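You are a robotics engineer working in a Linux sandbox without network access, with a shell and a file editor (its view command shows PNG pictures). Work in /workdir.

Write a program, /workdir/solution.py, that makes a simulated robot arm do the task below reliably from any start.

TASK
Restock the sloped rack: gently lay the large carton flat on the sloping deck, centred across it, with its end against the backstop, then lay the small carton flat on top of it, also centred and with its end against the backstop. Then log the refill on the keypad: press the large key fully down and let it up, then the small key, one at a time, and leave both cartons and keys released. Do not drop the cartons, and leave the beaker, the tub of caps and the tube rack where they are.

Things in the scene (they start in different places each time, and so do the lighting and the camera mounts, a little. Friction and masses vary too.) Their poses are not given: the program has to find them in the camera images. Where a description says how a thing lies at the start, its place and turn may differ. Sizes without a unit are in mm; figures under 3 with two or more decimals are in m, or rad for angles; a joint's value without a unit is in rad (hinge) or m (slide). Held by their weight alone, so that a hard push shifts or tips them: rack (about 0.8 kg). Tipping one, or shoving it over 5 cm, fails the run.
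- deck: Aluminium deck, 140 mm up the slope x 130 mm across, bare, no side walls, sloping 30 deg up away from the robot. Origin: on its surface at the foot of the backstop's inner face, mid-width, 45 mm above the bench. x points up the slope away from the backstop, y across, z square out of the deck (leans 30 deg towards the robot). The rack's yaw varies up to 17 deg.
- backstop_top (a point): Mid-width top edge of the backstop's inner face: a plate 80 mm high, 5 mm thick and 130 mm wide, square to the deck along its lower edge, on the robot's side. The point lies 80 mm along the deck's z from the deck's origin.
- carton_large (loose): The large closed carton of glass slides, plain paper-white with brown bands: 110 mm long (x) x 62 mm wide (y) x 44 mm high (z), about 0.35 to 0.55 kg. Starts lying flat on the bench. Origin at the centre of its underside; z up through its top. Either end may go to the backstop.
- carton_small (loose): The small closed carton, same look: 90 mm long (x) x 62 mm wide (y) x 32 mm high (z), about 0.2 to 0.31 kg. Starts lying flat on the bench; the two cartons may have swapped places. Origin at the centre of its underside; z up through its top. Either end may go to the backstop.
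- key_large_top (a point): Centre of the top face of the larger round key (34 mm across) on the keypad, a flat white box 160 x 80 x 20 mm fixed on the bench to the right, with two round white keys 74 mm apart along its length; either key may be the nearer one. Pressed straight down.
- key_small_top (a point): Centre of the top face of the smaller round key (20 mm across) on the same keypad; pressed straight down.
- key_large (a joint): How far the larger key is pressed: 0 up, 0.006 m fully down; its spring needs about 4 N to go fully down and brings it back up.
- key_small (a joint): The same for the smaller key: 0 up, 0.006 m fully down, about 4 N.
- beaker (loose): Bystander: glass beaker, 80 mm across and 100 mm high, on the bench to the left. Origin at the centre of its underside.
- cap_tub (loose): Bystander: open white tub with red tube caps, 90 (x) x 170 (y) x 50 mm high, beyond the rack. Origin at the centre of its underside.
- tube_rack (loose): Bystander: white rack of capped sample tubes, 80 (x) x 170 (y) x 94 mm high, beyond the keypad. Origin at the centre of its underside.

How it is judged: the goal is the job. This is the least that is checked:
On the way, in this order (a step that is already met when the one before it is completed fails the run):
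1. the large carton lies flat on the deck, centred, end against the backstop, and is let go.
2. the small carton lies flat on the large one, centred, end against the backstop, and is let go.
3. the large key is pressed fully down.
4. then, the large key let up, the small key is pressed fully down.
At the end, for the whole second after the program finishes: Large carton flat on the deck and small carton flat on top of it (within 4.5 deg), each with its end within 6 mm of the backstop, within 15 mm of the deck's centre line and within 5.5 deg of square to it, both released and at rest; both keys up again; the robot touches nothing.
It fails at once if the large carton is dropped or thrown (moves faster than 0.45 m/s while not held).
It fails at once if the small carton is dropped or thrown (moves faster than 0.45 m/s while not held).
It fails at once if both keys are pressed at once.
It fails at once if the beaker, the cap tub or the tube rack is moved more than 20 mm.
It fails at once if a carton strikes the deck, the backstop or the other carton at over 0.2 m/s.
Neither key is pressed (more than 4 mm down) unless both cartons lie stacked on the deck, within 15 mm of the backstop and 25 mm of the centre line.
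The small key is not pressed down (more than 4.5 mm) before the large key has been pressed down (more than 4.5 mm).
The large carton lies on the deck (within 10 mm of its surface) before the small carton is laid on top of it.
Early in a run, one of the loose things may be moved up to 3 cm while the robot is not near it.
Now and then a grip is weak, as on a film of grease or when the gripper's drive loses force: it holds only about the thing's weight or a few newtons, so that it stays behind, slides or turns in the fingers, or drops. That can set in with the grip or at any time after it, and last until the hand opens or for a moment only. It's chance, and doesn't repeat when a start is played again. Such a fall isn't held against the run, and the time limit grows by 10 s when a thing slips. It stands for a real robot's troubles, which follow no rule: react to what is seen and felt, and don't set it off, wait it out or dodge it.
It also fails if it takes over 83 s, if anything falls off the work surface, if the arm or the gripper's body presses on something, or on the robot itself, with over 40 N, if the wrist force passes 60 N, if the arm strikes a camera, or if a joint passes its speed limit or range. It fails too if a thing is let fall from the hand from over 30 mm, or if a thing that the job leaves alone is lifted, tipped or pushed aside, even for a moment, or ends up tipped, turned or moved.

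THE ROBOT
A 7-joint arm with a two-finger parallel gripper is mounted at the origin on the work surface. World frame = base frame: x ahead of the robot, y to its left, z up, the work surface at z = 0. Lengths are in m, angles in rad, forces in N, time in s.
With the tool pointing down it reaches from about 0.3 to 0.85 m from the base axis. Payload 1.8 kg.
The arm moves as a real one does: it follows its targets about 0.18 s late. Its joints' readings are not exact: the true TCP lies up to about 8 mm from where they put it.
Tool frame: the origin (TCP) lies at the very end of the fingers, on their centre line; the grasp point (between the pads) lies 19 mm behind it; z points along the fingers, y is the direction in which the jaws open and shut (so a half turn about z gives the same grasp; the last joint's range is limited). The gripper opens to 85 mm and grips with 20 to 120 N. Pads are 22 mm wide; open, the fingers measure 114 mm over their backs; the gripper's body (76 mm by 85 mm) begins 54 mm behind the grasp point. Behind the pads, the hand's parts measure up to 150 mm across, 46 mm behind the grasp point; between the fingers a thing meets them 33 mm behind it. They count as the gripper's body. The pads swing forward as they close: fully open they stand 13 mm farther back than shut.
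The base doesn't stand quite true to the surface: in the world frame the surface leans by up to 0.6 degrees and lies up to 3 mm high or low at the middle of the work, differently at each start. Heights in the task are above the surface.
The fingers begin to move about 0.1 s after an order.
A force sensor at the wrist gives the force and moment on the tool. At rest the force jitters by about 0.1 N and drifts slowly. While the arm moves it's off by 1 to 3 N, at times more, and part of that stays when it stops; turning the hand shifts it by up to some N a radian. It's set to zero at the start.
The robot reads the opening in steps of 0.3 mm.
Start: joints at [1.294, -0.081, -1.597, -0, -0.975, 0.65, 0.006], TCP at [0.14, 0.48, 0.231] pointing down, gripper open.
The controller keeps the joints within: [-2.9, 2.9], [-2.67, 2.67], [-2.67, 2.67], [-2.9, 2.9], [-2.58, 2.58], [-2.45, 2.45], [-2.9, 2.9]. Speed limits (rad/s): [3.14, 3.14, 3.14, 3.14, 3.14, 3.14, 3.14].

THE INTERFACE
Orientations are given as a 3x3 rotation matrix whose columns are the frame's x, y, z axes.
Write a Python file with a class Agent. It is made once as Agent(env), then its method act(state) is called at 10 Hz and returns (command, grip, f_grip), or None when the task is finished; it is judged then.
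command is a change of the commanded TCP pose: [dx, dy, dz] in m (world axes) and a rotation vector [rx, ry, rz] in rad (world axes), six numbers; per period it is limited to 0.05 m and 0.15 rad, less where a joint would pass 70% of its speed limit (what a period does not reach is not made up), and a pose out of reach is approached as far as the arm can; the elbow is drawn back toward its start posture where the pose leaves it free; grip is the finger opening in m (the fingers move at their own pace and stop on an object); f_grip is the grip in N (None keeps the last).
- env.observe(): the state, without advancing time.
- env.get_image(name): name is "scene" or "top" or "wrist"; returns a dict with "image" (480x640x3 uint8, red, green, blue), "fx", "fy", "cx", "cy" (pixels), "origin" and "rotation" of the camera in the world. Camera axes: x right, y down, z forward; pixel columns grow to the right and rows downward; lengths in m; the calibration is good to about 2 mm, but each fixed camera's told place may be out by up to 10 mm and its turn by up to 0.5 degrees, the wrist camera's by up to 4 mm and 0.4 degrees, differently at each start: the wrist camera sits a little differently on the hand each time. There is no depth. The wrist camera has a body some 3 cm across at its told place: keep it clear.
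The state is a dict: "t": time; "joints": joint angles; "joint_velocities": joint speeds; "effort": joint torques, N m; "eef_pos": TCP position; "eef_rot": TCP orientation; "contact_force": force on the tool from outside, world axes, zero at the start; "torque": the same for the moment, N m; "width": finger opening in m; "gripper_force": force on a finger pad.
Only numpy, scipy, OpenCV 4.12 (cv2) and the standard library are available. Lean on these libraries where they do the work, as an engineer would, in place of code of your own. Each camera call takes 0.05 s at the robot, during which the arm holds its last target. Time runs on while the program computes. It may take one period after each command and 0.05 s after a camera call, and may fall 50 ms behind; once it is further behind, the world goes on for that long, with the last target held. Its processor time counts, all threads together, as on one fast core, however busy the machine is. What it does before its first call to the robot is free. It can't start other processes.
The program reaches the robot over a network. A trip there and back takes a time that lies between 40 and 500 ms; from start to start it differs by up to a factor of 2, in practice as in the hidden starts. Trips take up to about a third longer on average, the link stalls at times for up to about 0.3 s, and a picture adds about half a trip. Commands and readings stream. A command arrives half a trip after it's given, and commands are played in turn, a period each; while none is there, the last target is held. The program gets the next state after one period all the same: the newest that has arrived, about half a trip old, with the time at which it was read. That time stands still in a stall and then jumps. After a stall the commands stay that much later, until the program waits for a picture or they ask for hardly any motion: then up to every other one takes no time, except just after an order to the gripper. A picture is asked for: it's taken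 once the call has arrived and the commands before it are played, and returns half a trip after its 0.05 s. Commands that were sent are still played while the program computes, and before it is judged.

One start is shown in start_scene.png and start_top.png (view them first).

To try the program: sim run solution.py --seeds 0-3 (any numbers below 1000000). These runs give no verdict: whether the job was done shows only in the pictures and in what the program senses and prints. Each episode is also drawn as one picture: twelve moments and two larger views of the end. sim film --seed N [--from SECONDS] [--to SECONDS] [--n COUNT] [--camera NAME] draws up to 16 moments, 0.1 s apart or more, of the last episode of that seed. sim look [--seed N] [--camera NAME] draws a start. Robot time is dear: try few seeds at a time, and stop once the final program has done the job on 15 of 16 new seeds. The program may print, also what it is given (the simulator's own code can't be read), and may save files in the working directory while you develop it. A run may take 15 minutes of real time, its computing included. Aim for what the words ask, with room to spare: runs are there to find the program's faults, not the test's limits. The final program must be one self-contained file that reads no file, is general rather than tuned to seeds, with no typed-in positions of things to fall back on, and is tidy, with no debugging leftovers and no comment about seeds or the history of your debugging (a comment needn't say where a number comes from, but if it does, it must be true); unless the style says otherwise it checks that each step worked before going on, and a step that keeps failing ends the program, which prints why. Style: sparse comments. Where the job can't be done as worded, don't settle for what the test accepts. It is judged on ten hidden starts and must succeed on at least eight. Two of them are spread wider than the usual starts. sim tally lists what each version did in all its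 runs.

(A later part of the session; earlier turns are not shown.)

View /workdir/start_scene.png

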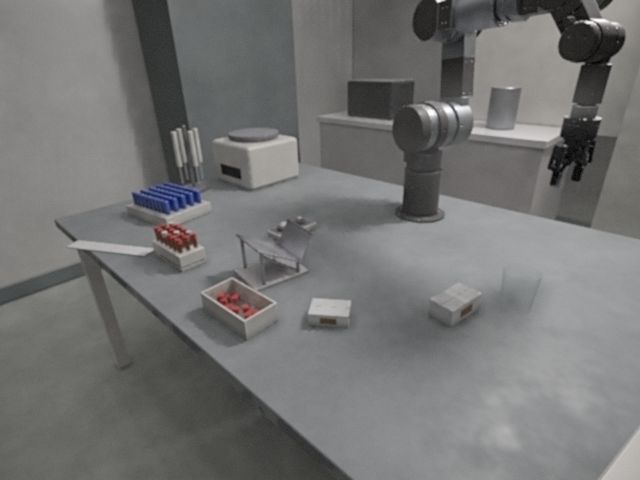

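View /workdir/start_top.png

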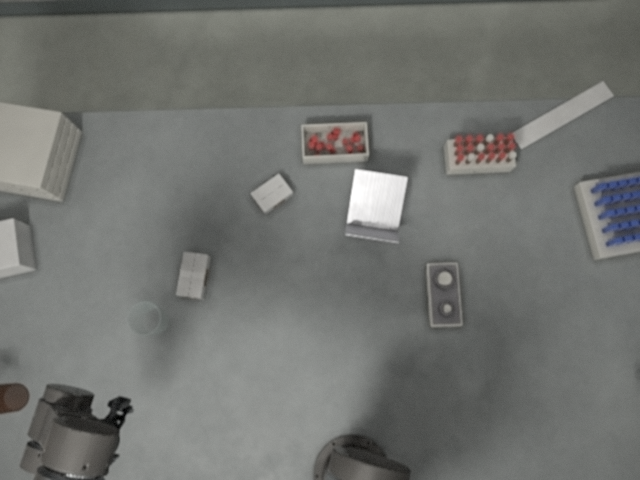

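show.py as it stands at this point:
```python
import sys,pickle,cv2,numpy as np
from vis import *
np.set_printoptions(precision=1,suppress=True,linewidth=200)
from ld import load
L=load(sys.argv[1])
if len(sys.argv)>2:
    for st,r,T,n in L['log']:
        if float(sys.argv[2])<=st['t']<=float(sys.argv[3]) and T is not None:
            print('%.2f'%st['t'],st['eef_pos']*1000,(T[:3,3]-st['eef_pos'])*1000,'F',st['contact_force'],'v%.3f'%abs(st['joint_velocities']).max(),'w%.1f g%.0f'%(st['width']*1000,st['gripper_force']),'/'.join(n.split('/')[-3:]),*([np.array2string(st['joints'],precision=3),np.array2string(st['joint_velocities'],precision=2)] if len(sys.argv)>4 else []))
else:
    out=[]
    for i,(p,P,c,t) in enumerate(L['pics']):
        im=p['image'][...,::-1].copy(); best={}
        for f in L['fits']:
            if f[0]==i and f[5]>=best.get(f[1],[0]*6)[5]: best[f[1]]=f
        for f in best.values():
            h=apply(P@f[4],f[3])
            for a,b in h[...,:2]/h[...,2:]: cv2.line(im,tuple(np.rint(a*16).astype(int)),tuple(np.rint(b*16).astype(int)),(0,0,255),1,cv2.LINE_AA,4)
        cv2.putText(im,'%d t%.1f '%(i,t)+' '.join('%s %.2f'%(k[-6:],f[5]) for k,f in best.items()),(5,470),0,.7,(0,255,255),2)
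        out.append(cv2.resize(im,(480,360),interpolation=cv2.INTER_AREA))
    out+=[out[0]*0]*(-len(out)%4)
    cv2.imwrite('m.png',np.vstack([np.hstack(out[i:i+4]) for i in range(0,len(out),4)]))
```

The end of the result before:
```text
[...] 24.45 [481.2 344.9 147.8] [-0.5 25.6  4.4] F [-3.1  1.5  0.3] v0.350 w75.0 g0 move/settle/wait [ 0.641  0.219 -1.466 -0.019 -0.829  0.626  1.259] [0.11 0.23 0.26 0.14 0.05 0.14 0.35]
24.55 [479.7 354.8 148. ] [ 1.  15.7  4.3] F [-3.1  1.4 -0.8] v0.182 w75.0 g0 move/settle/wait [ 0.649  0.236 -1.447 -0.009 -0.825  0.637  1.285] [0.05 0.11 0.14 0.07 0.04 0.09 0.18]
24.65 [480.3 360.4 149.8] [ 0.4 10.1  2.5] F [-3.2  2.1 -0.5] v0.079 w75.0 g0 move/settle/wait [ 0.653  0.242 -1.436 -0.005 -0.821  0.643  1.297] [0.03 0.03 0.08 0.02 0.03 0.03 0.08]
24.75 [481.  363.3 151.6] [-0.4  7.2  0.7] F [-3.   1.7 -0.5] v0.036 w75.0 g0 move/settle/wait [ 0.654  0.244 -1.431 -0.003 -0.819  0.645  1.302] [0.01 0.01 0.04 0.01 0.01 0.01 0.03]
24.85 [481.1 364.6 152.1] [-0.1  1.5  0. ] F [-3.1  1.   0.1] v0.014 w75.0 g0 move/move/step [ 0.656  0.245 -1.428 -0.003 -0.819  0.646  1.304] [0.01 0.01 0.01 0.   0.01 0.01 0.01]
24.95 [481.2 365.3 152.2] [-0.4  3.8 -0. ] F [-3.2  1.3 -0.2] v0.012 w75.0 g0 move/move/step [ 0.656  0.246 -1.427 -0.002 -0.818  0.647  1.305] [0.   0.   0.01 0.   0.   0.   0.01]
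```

```bash
cd /workdir; python3 show.py 8898 28 29.6; python3 show.py 8898 42.8 45.6 j;  python3 show.py 8898 50.4 58.6; python3 show.py 8898
```

View /workdir/pics/part_0_1.png

View /workdir/m.png

```text
28.06 [517.  347.2  -4.5] [-0.6 -2.  -0.7] F [-3.1  1.7  0. ] v0.006 w68.1 g0 pick/set_fingers/wait
28.16 [519.1 348.4  -3.2] [-2.7 -3.2 -2. ] F [ 0.1  3.5 -1.6] v0.113 w60.3 g87 pick/set_fingers/wait
28.26 [518.3 348.1  -3.8] [-1.9 -2.9 -1.4] F [-3.5  1.8  3.4] v0.018 w60.3 g87 pick/set_fingers/wait
28.36 [518.3 348.   -3.9] [-1.9 -2.8 -1.2] F [-2.7  1.2  2. ] v0.016 w61.2 g45 pick/set_fingers/wait
28.46 [518.  347.9  -4.7] [-1.6 -2.7 -0.4] F [-2.3  1.8  0.4] v0.007 w61.8 g7 pick/set_fingers/wait
28.56 [517.8 347.8  -5. ] [-1.5 -2.6  1.3] F [-2.5  1.7  0.4] v0.004 w61.8 g7 pick/move/step
28.77 [517.5 347.5  -5. ] [-1.1 -2.3  5.8] F [-2.5  1.4  0.5] v0.010 w61.8 g7 pick/move/step
28.88 [517.1 347.3  -5.1] [-0.7 -2.1 10.4] F [-2.3  1.8  0.5] v0.017 w61.8 g7 pick/move/step
28.98 [516.  346.5  -5.2] [ 0.4 -1.3 12. ] F [-2.   2.2  0.5] v0.039 w61.8 g7 pick/move/step
29.07 [513.  344.5  -4.3] [ 3.3  0.7 11.1] F [-3.2  1.3 -1.2] v0.055 w61.8 g6 move/settle/wait
29.18 [513.  344.5   0.2] [3.3 0.7 6.6] F [-4.   1.  -0.2] v0.063 w61.8 g6 move/settle/wait
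29.27 [513.3 344.7   2.7] [3.1 0.5 4.1] F [-4.2  0.8 -0.5] v0.023 w61.8 g5 move/settle/wait
29.38 [514.5 345.5   4.6] [ 1.9 -0.3  2.2] F [-3.9  1.4 -0.4] v0.019 w61.8 g7 let_go/settle/wait
29.59 [516.  346.5   6.4] [ 0.4 -1.3  0.4] F [-3.4  0.8 -0.5] v0.005 w61.8 g7 let_go/settle/wait
42.87 [606.3 -89.1 105.9] [-0.8  0.4 -2.7] F [-3.2 -0.9 -4.6] v0.040 w60.3 g87 move/settle/wait [-0.342 -0.1   -1.983  0.376 -0.685  0.164 -0.807] [-0.01  0.02 -0.02  0.02  0.02 -0.03 -0.04]
42.97 [606.2 -89.4 104.7] [-0.7  0.7 -1.5] F [-2.7 -0.8 -4.2] v0.013 w60.3 g87 move/settle/wait [-0.343 -0.099 -1.984  0.378 -0.684  0.162 -0.81 ] [-0.    0.01 -0.01  0.01  0.   -0.01 -0.01]
43.07 [606.3 -89.5 104.4] [-0.8  0.8 -1.2] F [-2.9 -0.6 -3.7] v0.007 w60.3 g87 stock/lay/wait [-0.343 -0.098 -1.985  0.378 -0.684  0.161 -0.811] [-0.    0.   -0.    0.    0.   -0.   -0.01]
43.28 [606.2 -89.5 104.1] [-1.1  0.7 -1.1] F [-3.2 -0.1 -3.7] v0.003 w60.3 g87 touch/touch/step [-0.343 -0.098 -1.985  0.378 -0.684  0.161 -0.812] [-0.  0.  0. -0. -0. -0. -0.]
43.38 [606.2 -89.5 104. ] [-1.5  0.6 -1.3] F [-3.1 -0.4 -3.8] v0.003 w60.3 g87 touch/touch/step [-0.343 -0.098 -1.985  0.378 -0.684  0.161 -0.812] [-0.  0. -0. -0.  0. -0.  0.]
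43.48 [606.1 -89.6 103.9] [-1.9  0.6 -1.4] F [-2.7 -0.3 -3.3] v0.007 w60.3 g87 touch/touch/step [-0.344 -0.098 -1.986  0.379 -0.684  0.16  -0.812] [-0.01 -0.   -0.01  0.    0.   -0.01 -0.  ]
43.58 [606.1 -89.7 103.8] [-2.3  0.6 -1.6] F [-3.2 -0.  -1.9] v0.009 w60.3 g87 touch/touch/step [-0.344 -0.098 -1.986  0.379 -0.684  0.16  -0.813] [-0.01 -0.   -0.01  0.01 -0.   -0.   -0.01]
43.68 [606.1 -89.8 103.7] [-0.9  1.  -0.7] F [-3.8  0.4  0.7] v0.010 w60.3 g87 stock/lay/step [-0.345 -0.098 -1.987  0.38  -0.684  0.16  -0.813] [-0.   -0.01 -0.01  0.01  0.   -0.   -0.01]
43.78 [606.  -89.9 103.6] [-0.8  1.1 -0.6] F [-4.4  1.2  3.4] v0.008 w60.3 g88 lay/settle/wait [-0.345 -0.099 -1.987  0.381 -0.684  0.159 -0.814] [-0.01 -0.01 -0.01  0.    0.   -0.   -0.01]
43.88 [606.  -89.9 103.6] [-0.8  1.2 -0.6] F [-4.5  0.9  3.8] v0.002 w60.3 g88 lay/settle/wait [-0.345 -0.099 -1.987  0.381 -0.684  0.159 -0.814] [-0. -0.  0.  0. -0. -0.  0.]
43.98 [606.  -89.9 103.6] [-0.8  1.2 -0.6] F [-4.5  1.   3.9] v0.003 w60.3 g88 lay/settle/wait [-0.345 -0.099 -1.987  0.381 -0.684  0.159 -0.814] [-0. -0.  0.  0.  0.  0. -0.]
44.08 [606.  -89.9 103.6] [-0.8  1.2 -0.6] F [-4.6  0.8  4.1] v0.004 w60.3 g88 stock/lay/wait [-0.345 -0.099 -1.987  0.381 -0.684  0.159 -0.814] [-0.  0.  0.  0.  0.  0.  0.]
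44.18 [605.9 -89.9 103.6] [-0.5  1.2 -1. ] F [-4.8  1.   4.1] v0.006 w60.3 g88 touch/touch/step [-0.345 -0.099 -1.987  0.381 -0.684  0.159 -0.814] [-0.   -0.    0.   -0.   -0.   -0.    0.01]
44.28 [605.9 -90.  103.6] [-0.3  1.3 -1.4] F [-4.8  0.7  3.8] v0.003 w60.3 g88 touch/touch/step [-0.345 -0.099 -1.987  0.381 -0.684  0.159 -0.813] [ 0.  0.  0.  0.  0. -0.  0.]
44.38 [605.9 -90.  103.6] [-0.   1.4 -1.9] F [-4.8  0.7  3.9] v0.005 w60.3 g88 touch/touch/step [-0.345 -0.099 -1.987  0.381 -0.684  0.159 -0.813] [-0.01  0.    0.   -0.    0.   -0.    0.  ]
44.48 [605.9 -90.  103.6] [ 0.2  1.4 -2.3] F [-4.8  0.3  4.1] v0.006 w60.3 g88 touch/touch/step [-0.345 -0.099 -1.987  0.381 -0.684  0.159 -0.813] [-0.    0.    0.01  0.   -0.01 -0.01  0.  ]
44.58 [606.1 -90.  103.5] [-0.8  1.3 -0.6] F [-6.5  0.4  8.2] v0.015 w60.3 g88 stock/lay/step [-0.345 -0.098 -1.987  0.381 -0.684  0.159 -0.813] [ 0.01  0.01  0.01  0.    0.01 -0.01  0.01]
44.68 [606.5 -90.1 103.5] [-1.2  1.4 -0.5] F [-6.6  0.9 10.3] v0.006 w60.3 g88 lay/settle/wait [-0.345 -0.097 -1.986  0.381 -0.684  0.158 -0.813] [ 0.    0.01  0.    0.    0.   -0.01  0.  ]
44.78 [606.6 -90.1 103.5] [-1.4  1.4 -0.6] F [-6.4  1.  10.2] v0.003 w60.3 g88 lay/settle/wait [-0.345 -0.097 -1.986  0.381 -0.684  0.157 -0.813] [ 0. -0.  0.  0. -0.  0. -0.]
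44.88 [606.6 -90.2 103.5] [-1.4  1.4 -0.6] F [-6.3  1.1 10.1] v0.003 w60.3 g88 lay/settle/wait [-0.345 -0.097 -1.986  0.381 -0.684  0.157 -0.813] [ 0.  0.  0. -0. -0.  0. -0.]
44.98 [606.6 -90.2 103.5] [-1.4  1.4 -0.6] F [-5.5  0.9 10. ] v0.005 w60.3 g88 release/set_fingers/wait [-0.345 -0.097 -1.986  0.381 -0.684  0.157 -0.813] [-0.  0. -0. -0. -0. -0.  0.]
45.08 [606.6 -90.2 103.5] [-1.4  1.4 -0.6] F [-5.6  1.   9.9] v0.004 w60.3 g88 release/set_fingers/wait [-0.345 -0.097 -1.986  0.381 -0.684  0.157 -0.813] [ 0. -0.  0.  0. -0. -0.  0.]
45.18 [604.9 -90.5 101.1] [0.4 1.7 1.8] F [-3.1 -0.7 -1.5] v0.045 w67.5 g0 release/set_fingers/wait [-0.346 -0.096 -1.988  0.379 -0.684  0.156 -0.813] [-0.02  0.02 -0.04 -0.04 -0.04  0.05 -0.  ]
45.28 [605.2 -90.2 102. ] [0.  1.4 1. ] F [-1.8  0.8  0.1] v0.030 w75.0 g0 release/set_fingers/wait [-0.345 -0.096 -1.987  0.379 -0.686  0.156 -0.813] [-0.01 -0.02  0.03  0.    0.02 -0.03 -0.  ]
45.38 [604.2 -90.  100.8] [1.1 1.2 2.2] F [-2.8 -0.  -1.3] v0.029 w75.0 g0 release/set_fingers/wait [-0.345 -0.096 -1.988  0.379 -0.686  0.157 -0.813] [ 0.01  0.01 -0.03  0.01 -0.02  0.02 -0.  ]
45.48 [605.2 -90.7 101.9] [-1.7  1.5  4. ] F [-2.1 -1.  -0.3] v0.020 w75.0 g0 release/move/step [-0.346 -0.096 -1.987  0.379 -0.686  0.156 -0.813] [-0.   -0.01  0.02  0.    0.01 -0.01 -0.  ]
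45.58 [604.7 -90.2 101.3] [-6.2 -0.3 13.7] F [-2.8 -0.7 -1.2] v0.012 w75.0 g0 release/move/step [-0.345 -0.096 -1.988  0.379 -0.686  0.157 -0.813] [-0.01  0.   -0.01 -0.   -0.    0.    0.  ]
50.41 [ 537.4 -392.    51.4] [  3.5  -0.7 -13. ] F [-2.5 -0.3  0.8] v0.168 w0.0 g0 move/settle/wait
50.51 [ 538.8 -392.2   43.5] [ 2.1 -0.5 -5.1] F [-2.9 -0.4  0.1] v0.084 w0.0 g0 move/settle/wait
50.61 [ 539.9 -392.9   40.4] [ 0.9  0.1 -2. ] F [-1.9 -0.5  0.7] v0.029 w0.0 g0 move/settle/wait
50.71 [ 540.9 -393.5   40. ] [-0.   0.7 -1.6] F [-2.7 -0.3  0.2] v0.021 w0.0 g0 move/settle/wait
50.81 [ 541.5 -393.8   40.1] [-0.6  1.1 -2.5] F [-2.2 -0.2  0.6] v0.008 w0.0 g0 touch/touch/step
50.91 [ 541.7 -393.9   39.8] [-0.8  1.1 -3. ] F [-2.2  0.   0.5] v0.009 w0.0 g0 touch/touch/step
51.01 [ 541.8 -394.    39.3] [-0.9  1.2 -3.3] F [-2.3  0.1  0.4] v0.012 w0.0 g0 touch/touch/step
51.11 [ 541.8 -394.    38.6] [-1.   1.2 -3.4] F [-2.4  0.   0.3] v0.016 w0.0 g0 touch/touch/step
51.21 [ 541.9 -394.    37.8] [-1.   1.2 -3.4] F [-2.7  0.1 -0.1] v0.013 w0.0 g0 touch/touch/step
51.31 [ 541.9 -394.1   37.1] [-1.1  1.3 -3.5] F [-2.6  0.1  0. ] v0.015 w0.0 g0 touch/touch/step
51.41 [ 542.  -394.1   36.4] [-1.1  1.4 -3.6] F [-2.4  0.2  0. ] v0.011 w0.0 g0 touch/touch/step
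51.51 [ 542.  -394.1   36. ] [-1.2  1.3 -4. ] F [-2.9  0.2  1.3] v0.009 w0.0 g1 touch/touch/step
51.61 [ 542.  -394.1   35.3] [-1.1  1.3 -4.1] F [-3.   0.6  1.3] v0.013 w0.0 g1 touch/touch/step
51.71 [ 542.  -394.1   34.6] [-1.1  1.3 -4.2] F [-3.2  0.7  1.9] v0.009 w0.0 g1 touch/touch/step
51.81 [ 542.  -394.1   33.9] [-1.1  1.4 -4.3] F [-3.5  1.   2.1] v0.013 w0.0 g1 touch/touch/step
51.91 [ 542.  -394.1   33.2] [-1.1  1.4 -4.4] F [-3.9  1.   2.6] v0.010 w0.0 g1 touch/touch/step
52.01 [ 542.  -394.1   32.5] [-1.1  1.4 -4.5] F [-4.2  0.9  2.9] v0.010 w0.0 g1 touch/touch/step
52.11 [ 542.  -394.1   31.7] [-1.1  1.3 -4.5] F [-4.   0.8  3.1] v0.024 w0.0 g2 touch/touch/step
52.21 [ 541.9 -394.1   30.5] [-1.1  1.3 -4.1] F [-3.4  0.6  3.7] v0.019 w0.0 g2 touch/touch/step
52.31 [ 542.  -394.1   30.2] [-1.1  1.4 -4.6] F [-4.1  0.9  7.8] v0.006 w0.0 g4 touch/touch/step
52.41 [ 542.  -394.1   30.1] [-1.1  1.4 -4.5] F [-4.8  1.6 10.8] v0.005 w0.0 g5 retry/press/wait
52.51 [ 542.  -394.1   30. ] [-1.1  1.4 -4.4] F [-5.6  2.1 13.8] v0.004 w0.0 g7 retry/press/wait
52.61 [ 542.  -394.1   30. ] [-1.1  1.4 -4.4] F [-5.6  2.2 15.7] v0.003 w0.0 g8 retry/press/wait
52.71 [ 542.  -394.1   29.9] [-1.1  1.4 -2.4] F [-6.1  2.5 16.4] v0.004 w0.0 g8 press/move/step
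52.81 [ 542.  -394.1   29.9] [-1.1  1.4  3.6] F [-5.9  2.5 16.8] v0.004 w0.0 g8 press/move/step
52.91 [ 542.  -394.1   29.9] [-1.1  1.4 11.6] F [-5.9  2.7 16.7] v0.003 w0.0 g8 press/move/step
53.01 [ 542.  -394.1   30. ] [-1.1  1.4 19.5] F [-6.1  2.5 16.9] v0.005 w0.0 g8 press/move/step
53.11 [ 542.  -394.1   30.3] [-1.1  1.3 25.1] F [-3.1  0.5  3.9] v0.037 w0.0 g2 press/move/step
53.21 [ 541.8 -394.    34. ] [-0.9  1.2 23.4] F [-0.4 -1.1  1.3] v0.099 w-0.0 g1 press/move/step
53.31 [ 539.1 -391.9   42.2] [-0.6  0.7 15.2] F [-3.2  0.5  0.5] v0.092 w0.0 g0 press/move/step
53.41 [ 541.  -393.3   50.9] [-9.9  6.8  6.5] F [-2.6 -0.6  0.7] v0.071 w0.0 g0 press/move/step
53.51 [ 541.2 -393.5   55.6] [-20.   13.2   1.8] F [-2.7  0.3 -0.1] v0.058 w0.0 g0 press/move/step
53.61 [ 539.4 -392.3   59.4] [-28.   18.2  -2. ] F [-2.2 -0.4  0.7] v0.183 w0.0 g0 press/move/step
53.71 [ 533.7 -388.1   60.6] [-32.2  20.2  -3.2] F [-1.5  0.3  0.7] v0.336 w0.0 g0 press/move/step
53.81 [ 523.6 -380.9   59.3] [-31.9  19.2  -1.9] F [-2.9  0.2 -0.6] v0.365 w0.0 g0 press/move/step
53.91 [ 515.  -374.6   59.9] [-31.5  18.1  -4.3] F [-2.4 -0.5  0.4] v0.359 w0.0 g0 press/move/step
54.01 [ 505.9 -368.1   60.3] [-26.7  14.3 -11.3] F [-2.8  0.1  0.1] v0.364 w0.0 g0 press/move/step
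54.11 [ 497.  -361.8   60.2] [-18.7   8.6 -18.9] F [-2.6 -0.9  0.3] v0.333 w0.0 g0 press/move/step
54.21 [ 489.9 -357.5   58.2] [-11.6   4.3 -19.8] F [-2.8  0.7  1. ] v0.259 w0.0 g0 press/move/step
54.31 [ 484.4 -355.    51.9] [ -6.1   1.8 -13.5] F [-2.6 -0.3  0.7] v0.174 w0.0 g0 move/settle/wait
54.41 [ 479.2 -352.6   44.5] [-0.8 -0.6 -6.1] F [-3.  -0.2 -0.6] v0.089 w0.0 g0 move/settle/wait
54.51 [ 478.9 -353.3   43.1] [-0.6  0.1 -4.7] F [-2.9  0.2  0.3] v0.037 w0.0 g0 move/settle/wait
54.61 [ 479.6 -354.4   42.2] [-0.3  0.3 -0.9] F [-2.7 -0.5  0. ] v0.015 w0.0 g0 move/move/step
54.71 [ 479.  -354.2   40.6] [-0.3  0.6 -1.3] F [-2.4 -0.1 -0.4] v0.015 w0.0 g0 move/move/step
54.81 [ 478.8 -354.1   39.6] [-0.5  0.9 -1.2] F [-2.4 -0.1 -0.1] v0.014 w0.0 g0 move/move/step
54.91 [ 478.6 -353.9   38.4] [-0.3  0.7  0. ] F [-2.3  0.   0.1] v0.017 w0.0 g0 move/settle/wait
55.01 [ 478.2 -353.6   36.8] [0.1 0.4 1.6] F [-1.9  0.2  1. ] v0.013 w-0.0 g1 move/settle/wait
55.11 [ 478.1 -353.6   36.1] [0.2 0.4 2.3] F [-2.  -0.   1.5] v0.006 w-0.0 g1 move/settle/wait
55.21 [ 478.1 -353.6   35.8] [0.2 0.4 1.8] F [-2.  -0.1  1.6] v0.004 w-0.0 g1 touch/touch/step
55.31 [ 478.1 -353.6   35.7] [0.2 0.4 1.1] F [-1.7  0.   1.7] v0.002 w-0.0 g1 touch/touch/step
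55.41 [ 478.1 -353.6   35.4] [0.2 0.4 0.6] F [-1.6 -0.3  2.2] v0.007 w-0.0 g1 touch/touch/step
55.51 [ 478.1 -353.6   34.8] [0.2 0.4 0.4] F [-1.2 -0.4  2. ] v0.015 w-0.0 g1 touch/touch/step
55.61 [ 478.1 -353.6   34. ] [0.2 0.4 0.4] F [-1.3 -0.6  2.7] v0.013 w-0.0 g1 touch/touch/step
55.71 [ 478.1 -353.6   33.3] [0.2 0.4 0.3] F [-0.7 -0.7  3. ] v0.012 w-0.0 g1 touch/touch/step
55.81 [ 478.  -353.6   32.5] [0.3 0.4 0.3] F [-0.8 -0.9  3.4] v0.013 w-0.0 g2 touch/touch/step
55.91 [ 478.  -353.6   31.7] [0.3 0.4 0.3] F [-0.9 -0.8  3.6] v0.011 w-0.0 g2 touch/touch/step
56.01 [ 478.  -353.6   31.4] [ 0.3  0.4 -0.2] F [-1.1 -0.6  5.8] v0.004 w-0.0 g3 touch/touch/step
56.11 [ 478.  -353.6   31.2] [ 0.3  0.4 -0. ] F [-1.6 -0.1 10.6] v0.010 w-0.0 g5 retry/press/wait
56.21 [ 478.1 -353.6   31.2] [0.2 0.4 0. ] F [-2.4  0.7 13.7] v0.007 w0.0 g7 retry/press/wait
56.31 [ 478.1 -353.6   31.1] [0.2 0.4 0.1] F [-3.   1.1 15.7] v0.009 w0.0 g8 retry/press/wait
56.41 [ 478.1 -353.6   31.1] [0.2 0.4 1.7] F [-3.   1.2 16.3] v0.004 w0.0 g8 press/move/step
56.51 [ 478.1 -353.6   31.1] [0.2 0.4 6.6] F [-3.1  1.2 16.5] v0.004 w0.0 g8 press/move/step
56.61 [ 478.1 -353.7   31.1] [ 0.2  0.4 13.2] F [-2.9  1.1 16.5] v0.003 w0.0 g8 press/move/step
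56.71 [ 478.1 -353.6   31.1] [ 0.2  0.4 19.8] F [-2.8  1.1 16.4] v0.003 w0.0 g8 press/move/step
56.81 [ 478.  -353.6   31.4] [ 0.3  0.4 24.4] F [-1.2 -0.4  5.5] v0.023 w0.0 g3 press/move/step
56.91 [ 476.9 -352.8   34.1] [ 1.4 -0.4 23.3] F [-0.1 -1.5  2.9] v0.109 w-0.0 g1 press/move/step
57.01 [ 472.6 -349.6   39.4] [ 5.7 -3.7 19.1] F [-3.7  0.7 -0.1] v0.091 w0.0 g0 move/step
57.11 [ 474.5 -350.9   46.3] [ 3.8 -2.3 16.7] F [-2.4 -0.2  0.7] v0.067 w0.0 g0 move/step
57.21 [ 476.5 -352.5   51.5] [ 1.8 -0.8 20.5] F [-2.5  0.6  0.1] v0.035 w0.0 g0 move/step
57.31 [ 476.1 -352.1   54.1] [ 2.2 -1.1 28.7] F [-2.3  0.4 -0.6] v0.041 w0.0 g0 move/step
57.41 [ 476.  -352.1   59.2] [ 2.3 -1.2 32.6] F [-3.  -0.2 -0. ] v0.081 w0.0 g0 move/step
57.51 [ 476.8 -352.6   68.1] [ 1.6 -0.7 28.3] F [-2.7  0.3  0.1] v0.109 w0.0 g0 move/step
57.61 [ 477.7 -353.3   78.6] [ 0.6  0.1 18.9] F [-2.9  0.2  0.2] v0.108 w0.0 g0 move/step
57.71 [ 478.2 -353.7   87.1] [ 0.1  0.4 10.3] F [-1.9  0.4  0.8] v0.069 w0.0 g0 move/settle/wait
57.81 [ 478.  -353.5   91.7] [0.3 0.3 5.7] F [-1.9  0.2  0.5] v0.039 w0.0 g0 move/settle/wait
57.91 [ 477.4 -353.1   93.1] [ 0.9 -0.1  4.3] F [-2.7  0.5  0.2] v0.017 w0.0 g0 move/settle/wait
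58.01 [ 477.1 -352.8   93.3] [ 0.3 -0.1  1. ] F [-2.8  0.4  0.1] v0.009 w0.0 g0 move/move/step
58.11 [ 477.1 -352.8   93.5] [ 0.9 -0.3  2.9] F [-2.8  0.2  0.3] v0.005 w0.0 g0 move/move/step
58.21 [ 477.2 -352.9   94. ] [ 1.1 -0.3  3.4] F [-2.8  0.3 -0.1] v0.006 w0.0 g0 move/move/step
58.31 [ 477.4 -353.1   95.1] [ 0.9 -0.2  2.3] F [-2.8  0.6 -0.4] v0.017 w0.0 g0 move/settle/wait
58.41 [ 478.  -353.5   96.9] [0.3 0.3 0.5] F [-2.3  0.3 -0.1] v0.016 w0.0 g0 move/settle/wait
58.51 [ 478.4 -353.8   98. ] [-0.1  0.6 -0.6] F [-3.   0.1 -0. ] v0.005 w0.0 g0 move/settle/wait
```

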